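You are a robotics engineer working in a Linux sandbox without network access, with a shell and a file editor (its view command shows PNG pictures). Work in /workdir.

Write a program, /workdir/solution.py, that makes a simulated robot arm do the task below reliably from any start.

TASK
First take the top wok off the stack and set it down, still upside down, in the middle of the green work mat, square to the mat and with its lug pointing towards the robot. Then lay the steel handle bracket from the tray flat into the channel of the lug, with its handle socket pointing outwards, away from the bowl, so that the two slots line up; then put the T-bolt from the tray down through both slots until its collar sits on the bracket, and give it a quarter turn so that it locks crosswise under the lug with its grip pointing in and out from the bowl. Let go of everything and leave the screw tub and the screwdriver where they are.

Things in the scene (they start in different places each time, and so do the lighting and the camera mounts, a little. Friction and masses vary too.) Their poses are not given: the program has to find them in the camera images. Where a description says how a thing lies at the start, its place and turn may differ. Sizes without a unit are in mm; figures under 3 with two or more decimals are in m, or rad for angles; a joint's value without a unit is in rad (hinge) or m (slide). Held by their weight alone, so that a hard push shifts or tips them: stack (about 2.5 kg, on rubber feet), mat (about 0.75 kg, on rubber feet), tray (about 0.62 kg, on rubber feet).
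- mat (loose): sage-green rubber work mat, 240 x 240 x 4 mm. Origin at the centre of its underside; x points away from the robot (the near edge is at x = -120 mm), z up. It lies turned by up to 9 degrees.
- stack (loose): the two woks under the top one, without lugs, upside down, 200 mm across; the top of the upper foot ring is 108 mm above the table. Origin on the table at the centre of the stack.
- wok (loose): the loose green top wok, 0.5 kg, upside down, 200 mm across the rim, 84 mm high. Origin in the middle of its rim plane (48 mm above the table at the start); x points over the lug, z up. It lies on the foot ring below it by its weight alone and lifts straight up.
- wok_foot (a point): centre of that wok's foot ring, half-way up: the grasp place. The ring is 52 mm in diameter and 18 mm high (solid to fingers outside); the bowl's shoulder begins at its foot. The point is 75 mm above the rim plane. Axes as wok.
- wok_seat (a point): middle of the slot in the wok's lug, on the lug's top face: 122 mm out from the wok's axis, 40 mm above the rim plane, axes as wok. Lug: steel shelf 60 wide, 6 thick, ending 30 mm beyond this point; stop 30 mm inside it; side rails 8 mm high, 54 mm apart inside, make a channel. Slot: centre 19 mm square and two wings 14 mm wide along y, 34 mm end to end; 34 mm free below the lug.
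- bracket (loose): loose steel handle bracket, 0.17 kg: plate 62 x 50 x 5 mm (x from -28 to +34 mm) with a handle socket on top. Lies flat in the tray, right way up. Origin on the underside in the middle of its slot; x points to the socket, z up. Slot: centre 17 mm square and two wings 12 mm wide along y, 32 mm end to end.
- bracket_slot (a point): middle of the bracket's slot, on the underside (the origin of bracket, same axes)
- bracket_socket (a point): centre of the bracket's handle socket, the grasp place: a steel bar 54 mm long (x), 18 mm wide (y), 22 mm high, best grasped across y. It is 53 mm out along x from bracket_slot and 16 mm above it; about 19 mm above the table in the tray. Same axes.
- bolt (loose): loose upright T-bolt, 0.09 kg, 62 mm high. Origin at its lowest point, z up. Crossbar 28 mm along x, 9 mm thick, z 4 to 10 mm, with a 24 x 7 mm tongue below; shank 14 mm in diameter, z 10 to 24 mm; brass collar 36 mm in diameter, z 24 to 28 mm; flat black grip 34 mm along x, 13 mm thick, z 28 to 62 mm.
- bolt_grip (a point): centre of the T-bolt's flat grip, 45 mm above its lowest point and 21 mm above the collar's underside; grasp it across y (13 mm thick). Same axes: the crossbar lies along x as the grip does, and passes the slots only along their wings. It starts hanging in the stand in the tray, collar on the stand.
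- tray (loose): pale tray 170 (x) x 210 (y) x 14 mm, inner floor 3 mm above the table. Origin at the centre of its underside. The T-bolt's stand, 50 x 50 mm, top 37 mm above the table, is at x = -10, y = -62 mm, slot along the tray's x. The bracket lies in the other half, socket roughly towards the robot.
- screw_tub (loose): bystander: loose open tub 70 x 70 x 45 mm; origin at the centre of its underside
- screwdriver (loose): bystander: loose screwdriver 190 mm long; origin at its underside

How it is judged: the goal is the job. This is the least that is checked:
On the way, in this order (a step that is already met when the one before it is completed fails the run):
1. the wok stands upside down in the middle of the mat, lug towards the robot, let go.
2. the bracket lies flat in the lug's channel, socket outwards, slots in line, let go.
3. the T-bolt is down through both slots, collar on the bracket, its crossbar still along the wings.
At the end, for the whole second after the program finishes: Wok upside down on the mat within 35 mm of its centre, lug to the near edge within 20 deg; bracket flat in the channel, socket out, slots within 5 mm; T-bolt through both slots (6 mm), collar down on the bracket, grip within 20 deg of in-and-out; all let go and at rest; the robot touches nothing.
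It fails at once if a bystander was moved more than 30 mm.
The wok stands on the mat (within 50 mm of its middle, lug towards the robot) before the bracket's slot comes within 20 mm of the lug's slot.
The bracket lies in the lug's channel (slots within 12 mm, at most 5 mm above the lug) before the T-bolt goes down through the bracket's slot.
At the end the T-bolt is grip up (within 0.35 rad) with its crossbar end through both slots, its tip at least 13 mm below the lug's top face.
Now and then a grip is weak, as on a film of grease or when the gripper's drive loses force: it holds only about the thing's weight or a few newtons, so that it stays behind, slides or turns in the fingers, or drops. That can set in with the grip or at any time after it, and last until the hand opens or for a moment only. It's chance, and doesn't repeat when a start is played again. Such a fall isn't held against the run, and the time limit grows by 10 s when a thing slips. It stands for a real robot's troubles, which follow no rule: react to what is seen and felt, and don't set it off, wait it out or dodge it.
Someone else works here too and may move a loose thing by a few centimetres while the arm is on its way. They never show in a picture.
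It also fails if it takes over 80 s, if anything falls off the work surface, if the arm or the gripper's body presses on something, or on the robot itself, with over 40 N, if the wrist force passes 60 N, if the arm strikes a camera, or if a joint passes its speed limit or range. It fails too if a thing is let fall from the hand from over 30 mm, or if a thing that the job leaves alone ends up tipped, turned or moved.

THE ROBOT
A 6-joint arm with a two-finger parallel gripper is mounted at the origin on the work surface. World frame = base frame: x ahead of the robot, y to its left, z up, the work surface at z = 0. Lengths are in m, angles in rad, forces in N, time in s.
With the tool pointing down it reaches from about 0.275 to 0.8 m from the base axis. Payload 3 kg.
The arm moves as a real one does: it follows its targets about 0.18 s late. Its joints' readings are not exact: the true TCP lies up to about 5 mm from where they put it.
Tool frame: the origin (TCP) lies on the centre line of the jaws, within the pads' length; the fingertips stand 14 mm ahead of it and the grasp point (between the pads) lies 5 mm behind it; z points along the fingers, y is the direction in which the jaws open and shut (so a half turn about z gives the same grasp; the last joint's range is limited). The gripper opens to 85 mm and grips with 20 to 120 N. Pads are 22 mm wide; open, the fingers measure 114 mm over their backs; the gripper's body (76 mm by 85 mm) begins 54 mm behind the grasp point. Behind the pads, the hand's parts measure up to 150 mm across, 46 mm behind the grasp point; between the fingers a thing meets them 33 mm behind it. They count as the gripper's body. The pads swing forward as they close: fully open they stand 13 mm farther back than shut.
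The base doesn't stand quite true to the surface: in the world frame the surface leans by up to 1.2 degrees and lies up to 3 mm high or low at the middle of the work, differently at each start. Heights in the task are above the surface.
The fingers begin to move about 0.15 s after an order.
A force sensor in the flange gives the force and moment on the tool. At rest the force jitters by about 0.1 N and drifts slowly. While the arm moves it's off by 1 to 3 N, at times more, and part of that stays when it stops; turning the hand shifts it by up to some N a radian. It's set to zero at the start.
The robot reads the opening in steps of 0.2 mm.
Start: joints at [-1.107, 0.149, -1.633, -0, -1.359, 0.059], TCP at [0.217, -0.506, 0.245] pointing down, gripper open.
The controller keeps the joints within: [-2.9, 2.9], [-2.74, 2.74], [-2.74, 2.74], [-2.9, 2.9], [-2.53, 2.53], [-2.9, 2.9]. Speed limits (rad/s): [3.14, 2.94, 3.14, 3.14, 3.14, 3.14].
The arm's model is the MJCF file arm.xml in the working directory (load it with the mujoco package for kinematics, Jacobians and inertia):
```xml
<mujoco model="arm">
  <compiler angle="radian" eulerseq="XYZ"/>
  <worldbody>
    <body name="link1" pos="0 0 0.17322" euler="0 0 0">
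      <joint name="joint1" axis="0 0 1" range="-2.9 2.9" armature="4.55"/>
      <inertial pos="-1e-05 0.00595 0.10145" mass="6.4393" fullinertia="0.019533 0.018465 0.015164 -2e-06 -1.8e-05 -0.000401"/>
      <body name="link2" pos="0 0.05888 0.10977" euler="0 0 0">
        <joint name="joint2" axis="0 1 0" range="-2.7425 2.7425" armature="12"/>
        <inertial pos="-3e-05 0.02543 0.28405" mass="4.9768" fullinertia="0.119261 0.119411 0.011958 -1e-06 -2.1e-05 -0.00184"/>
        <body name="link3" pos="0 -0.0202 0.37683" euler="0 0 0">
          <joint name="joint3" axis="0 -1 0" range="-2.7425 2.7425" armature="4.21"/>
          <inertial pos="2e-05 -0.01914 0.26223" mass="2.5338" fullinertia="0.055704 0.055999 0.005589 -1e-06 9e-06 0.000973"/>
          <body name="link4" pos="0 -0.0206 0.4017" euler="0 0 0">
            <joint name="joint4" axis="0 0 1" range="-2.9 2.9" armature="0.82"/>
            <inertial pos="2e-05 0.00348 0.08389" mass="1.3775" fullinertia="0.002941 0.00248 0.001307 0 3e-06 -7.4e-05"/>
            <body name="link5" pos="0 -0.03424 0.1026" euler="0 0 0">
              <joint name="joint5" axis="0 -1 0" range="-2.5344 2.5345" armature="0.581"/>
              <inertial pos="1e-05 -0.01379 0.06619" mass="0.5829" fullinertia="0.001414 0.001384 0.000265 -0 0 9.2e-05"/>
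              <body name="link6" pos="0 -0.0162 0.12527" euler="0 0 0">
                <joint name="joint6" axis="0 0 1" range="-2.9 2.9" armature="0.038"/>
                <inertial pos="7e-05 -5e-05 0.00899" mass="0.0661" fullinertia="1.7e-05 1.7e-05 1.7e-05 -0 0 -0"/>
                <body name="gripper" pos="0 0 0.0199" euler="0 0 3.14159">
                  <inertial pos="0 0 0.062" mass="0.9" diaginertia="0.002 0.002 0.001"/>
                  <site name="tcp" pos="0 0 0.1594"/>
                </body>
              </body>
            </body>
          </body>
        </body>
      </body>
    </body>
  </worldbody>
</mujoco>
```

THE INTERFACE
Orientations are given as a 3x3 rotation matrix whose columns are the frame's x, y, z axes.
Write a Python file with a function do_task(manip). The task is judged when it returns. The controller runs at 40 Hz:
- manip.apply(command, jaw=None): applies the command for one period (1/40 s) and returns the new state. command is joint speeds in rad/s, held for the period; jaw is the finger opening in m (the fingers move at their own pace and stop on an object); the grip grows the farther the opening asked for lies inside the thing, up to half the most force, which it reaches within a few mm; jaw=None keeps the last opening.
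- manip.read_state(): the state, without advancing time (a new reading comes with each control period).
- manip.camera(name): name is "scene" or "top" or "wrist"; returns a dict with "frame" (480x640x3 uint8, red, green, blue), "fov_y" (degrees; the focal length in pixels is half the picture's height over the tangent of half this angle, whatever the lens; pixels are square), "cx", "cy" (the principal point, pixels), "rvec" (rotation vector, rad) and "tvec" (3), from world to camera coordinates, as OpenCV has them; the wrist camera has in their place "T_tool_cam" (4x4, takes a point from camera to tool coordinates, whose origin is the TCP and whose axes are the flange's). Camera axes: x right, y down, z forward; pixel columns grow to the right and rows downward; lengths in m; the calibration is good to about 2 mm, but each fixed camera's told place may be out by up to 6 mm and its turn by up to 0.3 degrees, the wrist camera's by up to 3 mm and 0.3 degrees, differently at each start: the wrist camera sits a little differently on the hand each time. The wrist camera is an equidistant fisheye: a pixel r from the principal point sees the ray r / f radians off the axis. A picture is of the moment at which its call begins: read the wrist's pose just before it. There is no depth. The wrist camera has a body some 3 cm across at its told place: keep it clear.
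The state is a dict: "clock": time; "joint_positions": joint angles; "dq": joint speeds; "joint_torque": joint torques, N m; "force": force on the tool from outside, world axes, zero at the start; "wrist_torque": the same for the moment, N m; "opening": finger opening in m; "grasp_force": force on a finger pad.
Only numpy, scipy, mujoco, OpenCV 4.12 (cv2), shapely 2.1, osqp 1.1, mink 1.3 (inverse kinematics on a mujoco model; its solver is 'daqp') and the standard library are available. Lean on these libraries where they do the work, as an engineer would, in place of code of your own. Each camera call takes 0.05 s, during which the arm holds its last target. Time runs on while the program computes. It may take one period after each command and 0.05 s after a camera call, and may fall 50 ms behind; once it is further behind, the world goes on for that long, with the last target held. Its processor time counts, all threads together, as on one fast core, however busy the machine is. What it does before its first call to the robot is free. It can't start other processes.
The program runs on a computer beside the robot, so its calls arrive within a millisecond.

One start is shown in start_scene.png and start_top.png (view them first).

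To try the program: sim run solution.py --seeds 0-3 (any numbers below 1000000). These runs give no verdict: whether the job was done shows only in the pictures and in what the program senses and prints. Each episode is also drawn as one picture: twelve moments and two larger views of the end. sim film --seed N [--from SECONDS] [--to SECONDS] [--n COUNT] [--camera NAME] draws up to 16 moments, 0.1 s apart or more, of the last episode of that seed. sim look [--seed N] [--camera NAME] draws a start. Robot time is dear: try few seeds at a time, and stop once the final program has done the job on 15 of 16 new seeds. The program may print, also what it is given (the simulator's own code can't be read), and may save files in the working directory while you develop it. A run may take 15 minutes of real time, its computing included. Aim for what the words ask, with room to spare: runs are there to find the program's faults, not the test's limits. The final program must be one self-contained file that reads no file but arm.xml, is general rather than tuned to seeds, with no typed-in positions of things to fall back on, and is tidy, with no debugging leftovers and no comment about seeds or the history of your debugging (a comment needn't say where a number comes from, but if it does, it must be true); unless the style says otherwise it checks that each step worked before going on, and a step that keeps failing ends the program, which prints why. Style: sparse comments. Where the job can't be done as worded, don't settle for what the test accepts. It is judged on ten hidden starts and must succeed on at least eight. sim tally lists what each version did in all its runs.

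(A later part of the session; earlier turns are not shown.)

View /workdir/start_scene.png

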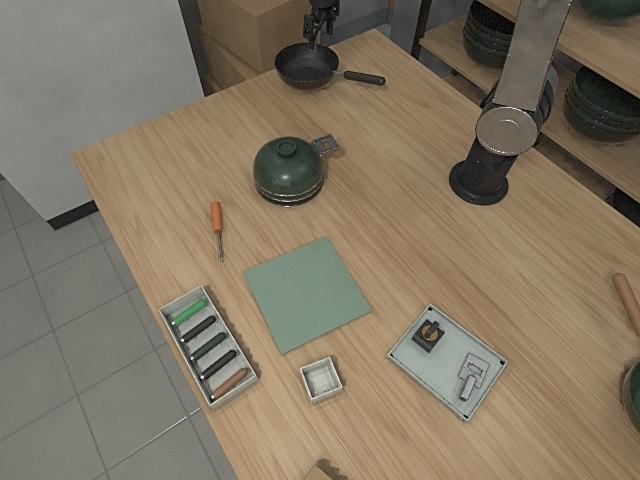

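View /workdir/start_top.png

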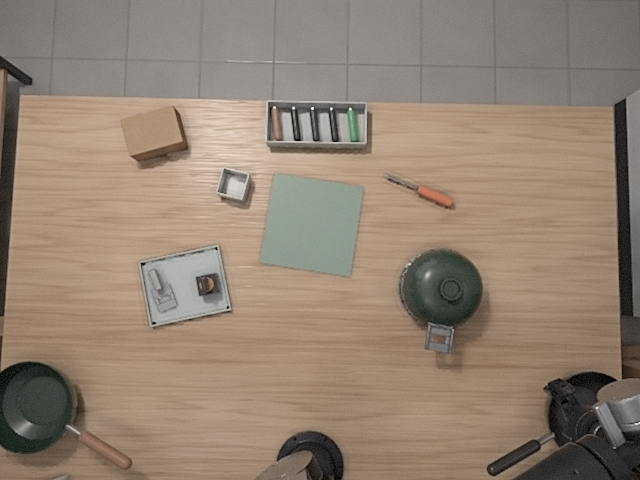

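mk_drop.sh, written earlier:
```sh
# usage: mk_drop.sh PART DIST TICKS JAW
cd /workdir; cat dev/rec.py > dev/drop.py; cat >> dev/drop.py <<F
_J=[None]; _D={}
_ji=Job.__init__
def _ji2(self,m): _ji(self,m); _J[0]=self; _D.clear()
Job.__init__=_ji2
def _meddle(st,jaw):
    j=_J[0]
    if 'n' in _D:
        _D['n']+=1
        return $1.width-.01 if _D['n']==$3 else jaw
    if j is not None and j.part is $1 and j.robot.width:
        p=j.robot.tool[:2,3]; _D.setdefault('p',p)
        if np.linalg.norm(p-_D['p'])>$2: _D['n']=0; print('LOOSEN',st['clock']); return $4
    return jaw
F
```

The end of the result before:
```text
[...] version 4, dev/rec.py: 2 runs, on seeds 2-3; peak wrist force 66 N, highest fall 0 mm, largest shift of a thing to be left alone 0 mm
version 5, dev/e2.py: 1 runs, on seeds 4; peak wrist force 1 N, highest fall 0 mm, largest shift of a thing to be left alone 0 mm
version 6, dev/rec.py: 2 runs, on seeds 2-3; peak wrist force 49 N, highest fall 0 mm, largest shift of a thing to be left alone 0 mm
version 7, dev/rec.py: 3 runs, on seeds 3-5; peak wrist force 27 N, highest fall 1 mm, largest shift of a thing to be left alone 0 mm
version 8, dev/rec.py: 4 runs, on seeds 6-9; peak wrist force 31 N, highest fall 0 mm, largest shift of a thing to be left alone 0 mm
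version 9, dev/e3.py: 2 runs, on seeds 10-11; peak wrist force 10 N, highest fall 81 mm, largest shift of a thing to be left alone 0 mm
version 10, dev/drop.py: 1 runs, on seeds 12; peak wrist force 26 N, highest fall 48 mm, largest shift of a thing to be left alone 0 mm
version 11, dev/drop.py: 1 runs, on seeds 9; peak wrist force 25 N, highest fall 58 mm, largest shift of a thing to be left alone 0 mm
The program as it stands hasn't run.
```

```bash
cd /workdir && sh dev/mk_drop.sh BRACKET_PART 0.12 10 0.0185 && sim run dev/drop.py --seeds 13 2>&1 | tail -40
```

```text
seed 13: ran (48.38 s, 1.88 s of it while the program computed)
  peaks (forces smoothed over 0.04 s; joint_speed as a share of its limit): {'wrist_N': 25.5, 'joint_speed': 0.73}; upsets: ['mat was moved 32 mm at 7.8 s']
  printed:
    rec 3589
    1.1 s, prepare: done
    wok on mat 1.2 0.4
    12.5 s, place_wok: done
    LOOSEN 20.0417
    20.5 s, place_bracket: the thing slipped out of the fingers
    lug at hover [-0.37 -0.24 -0.15] 0.72
    bracket at touch True [-0.62 -0.06  0.23]
    bracket in seat [-0.81  0.1  -0.2 ] 0.1
    32.8 s, place_bracket: done
    bolt aim [ 0.61 -0.07 -0.02] held [-0.26  0.13 53.18] 1.3
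    bolt at touch True [ 0.46 -0.18 -1.38]
    44.3 s, insert_bolt: done
    bolt final [ 1.92 -0.68  0.47]
    47.0 s, turn_bolt: done
seed 13 drawn, picture: /workdir/pics/film_20_13.png
1 run
```

View /workdir/pics/film_20_13.png

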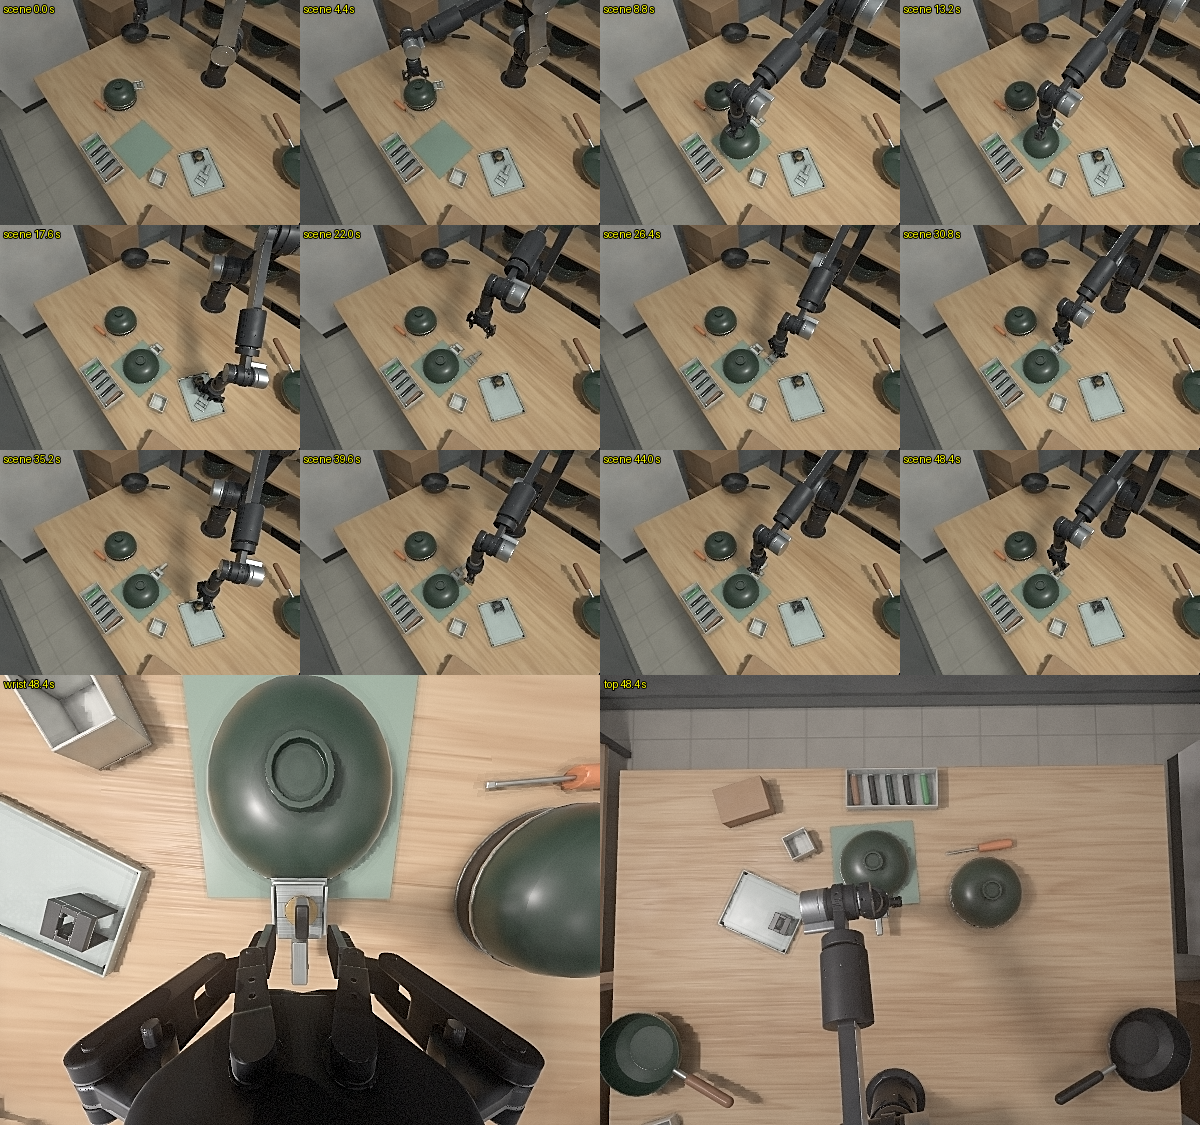

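```bash
cd /workdir && sh dev/mk_drop.sh WOK_PART 0.16 10 0.054 && sim run dev/drop.py --seeds 14 2>&1 | tail -40
```

```text
seed 14: ran (24.77 s, 2.88 s of it while the program computed)
  peaks (forces smoothed over 0.04 s; joint_speed as a share of its limit): {'wrist_N': 25.93, 'joint_speed': 0.72}
  printed:
    rec 0444
    1.3 s, prepare: done
    LOOSEN 7.8917
    8.4 s, place_wok: the thing slipped out of the fingers
    wok on mat 0.5 0.1
    18.5 s, place_wok: done
    20.3 s, place_bracket: the bracket is not to be found lying right way up
    21.7 s, place_bracket: the bracket is not to be found lying right way up
    22.3 s, place_bracket: the bracket is not to be found lying right way up
    23.1 s, place_bracket: the bracket is not to be found lying right way up
    giving up: place_bracket keeps failing
seed 14 drawn, picture: /workdir/pics/film_21_14.png
1 run
```

View /workdir/pics/film_21_14.png

```bash
cd /workdir/dev && cat show.py rec_tail.py
```

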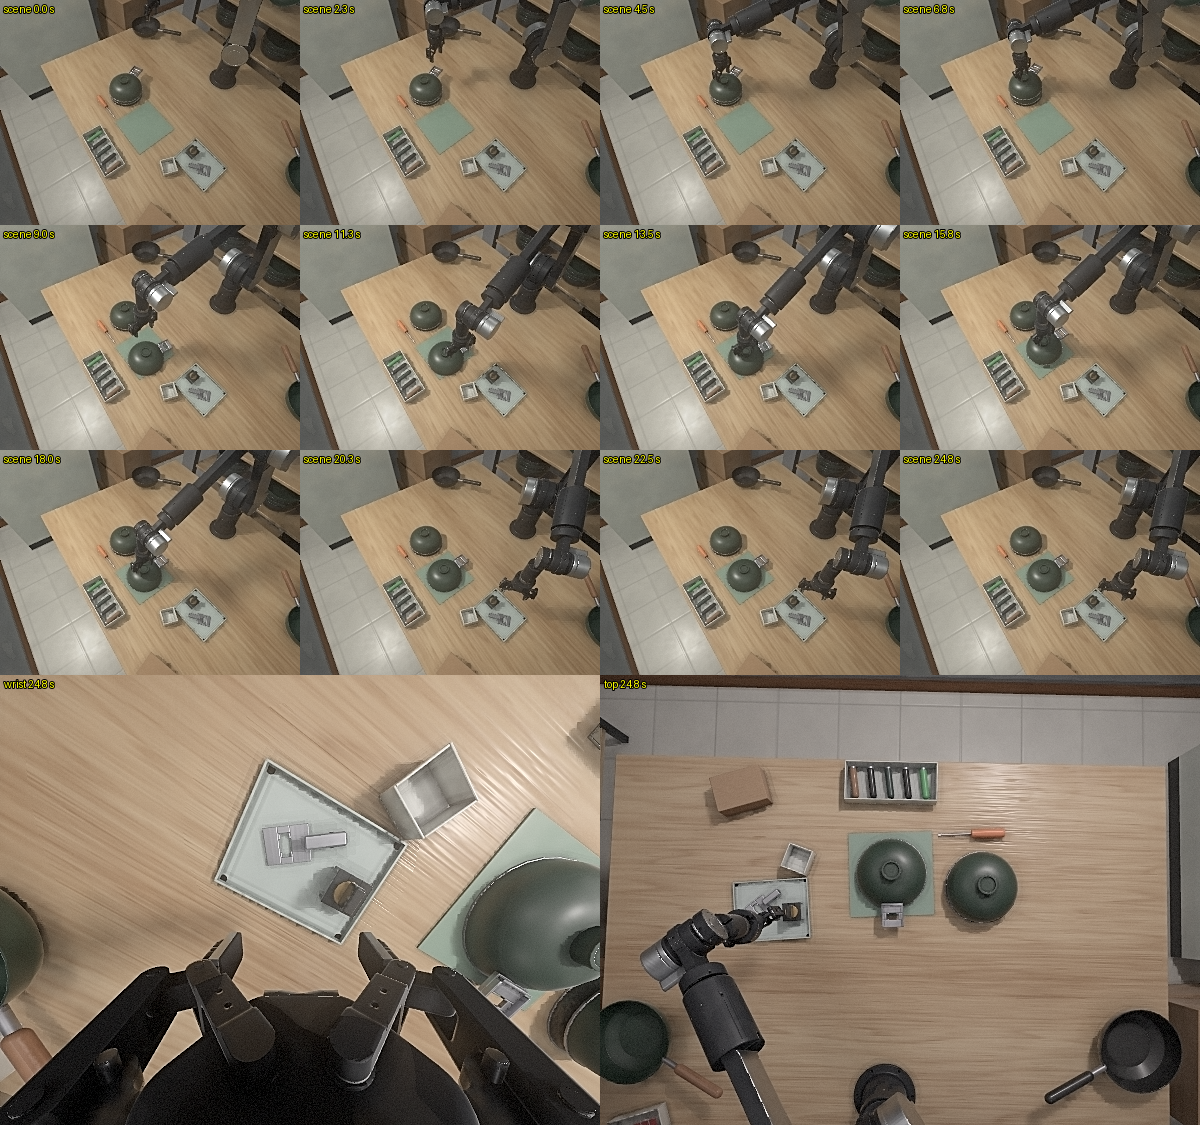

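```text
import sys; sys.path.insert(0,'/workdir')
from util import *
import solution as S
S.HANGING_BOLT=S.Model().add(S.BOLT,(0,0,0)).add(S.STAND,(0,0,-13))
def load(tag):
    import os
    if not os.path.exists(f'/workdir/dev/data/r{tag}.pks'): return pickle.load(open(f'/workdir/dev/data/r{tag}.pkl','rb'))
    R=dict(states=[],views=[],fits=[]); f=open(f'/workdir/dev/data/r{tag}.pks','rb')
    while True:
        try: k,x=pickle.load(f)
        except Exception: return R
        R[k].append(x)
def getview(R,i,bl=None):
    shot,T,fe,st=R['views'][i]; v=S.View(shot,T,fe); v.st=st; v.tool=fk(st['joint_positions'])
    v.blockers=[((S.hand_model(st['opening']) if n=='hand' else getattr(S,n)),t) for n,t in bl] if bl is not None else ([(S.hand_model(st['opening']),v.tool)] if fe else [])
    return v
if __name__=='__main__':
    R=load(sys.argv[1]); ims=[]
    sel=eval(sys.argv[2]) if len(sys.argv)>2 else range(1000)
    for k,(i,n,T0,T,q,bl) in enumerate(R['fits']):
        v=getview(R,i,bl); m=getattr(S,n) if n!='hand' else S.hand_model(v.st['opening'])
        if k in sel: print(k,f"v{i} t={v.st['clock']:.1f}",n,f'{q:.2f}',(T[:3,3]*1e3).round(1),round(S.yaw_of(T)/S.DEG,1),(T[:2,2]/S.DEG).round(1),'| d',(S.inv(T0)@T)[:3,3].round(4)*1e3,'| tool',(S.inv(v.tool)@T)[:3,3].round(4)*1e3)
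        if k in sel: ims.append(draw(S,v,m,T,390,f'{k} {n} {q:.2f}',n=='hand'))
    sheet(ims,5)


# ---- development recorder
import pickle as _pk, traceback as _tb
_F = [None]; _N = [0]; _S = [None]; _P = []
def _put(kind, x):
    _P.append((kind, x))
    if _F[0]:
        for y in _P: _F[0].write(_pk.dumps(y))
        _P.clear()
_View_init, _fit0, _locate0, _do0 = View.__init__, fit, locate, do_task
_depth = [0]
def _vi(self, shot, T, fisheye=False, blockers=()):
    _View_init(self, shot, T, fisheye, blockers); self.idx = _N[0]; _N[0] += 1
    if not _F[0]:
        tag = '%04d' % (int(shot['tvec'][2] * 1e6) % 10000); print('rec', tag); _F[0] = open(f'dev/data/r{tag}.pks', 'wb', buffering=0)
    _put('views', (shot, T, fisheye, _S[0]))
View.__init__ = _vi
def _name(m):
    return next((k for k, v in globals().items() if v is m), 'hand')
def _note(view, model, T0, r):
    _put('fits', (view.idx, _name(model), T0.copy(), r[0].copy(), r[1], [(_name(b), t) for b, t in view.blockers]))
def fit(view, model, T, *a, **k):
    r = _fit0(view, model, T, *a, **k)
    if not _depth[0]: _note(view, model, T, r)
    return r
def locate(view, model, T, *a, **k):
    _depth[0] += 1; r = _locate0(view, model, T, *a, **k); _depth[0] -= 1
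    _note(view, model, T, r); return r
class _M:
    def __init__(s, m): s.m = m
    def apply(s, c, jaw=None):
        jaw = _meddle(_S[0], jaw)
        st = _S[0] = s.m.apply(c, jaw); _put('states', (np.array(c), st, jaw)); return st
    def read_state(s):
        st = _S[0] = s.m.read_state(); _put('states', (np.zeros(6), st, None)); return st
    def camera(s, n): return s.m.camera(n)
def _meddle(st, jaw): return jaw
def do_task(manip):
    np.set_printoptions(precision=2, suppress=True, legacy='1.25')
    _F[0] = None; _N[0] = 0; _P.clear()
    try: _do0(_M(manip))
    except Exception: print(_tb.format_exc())
```

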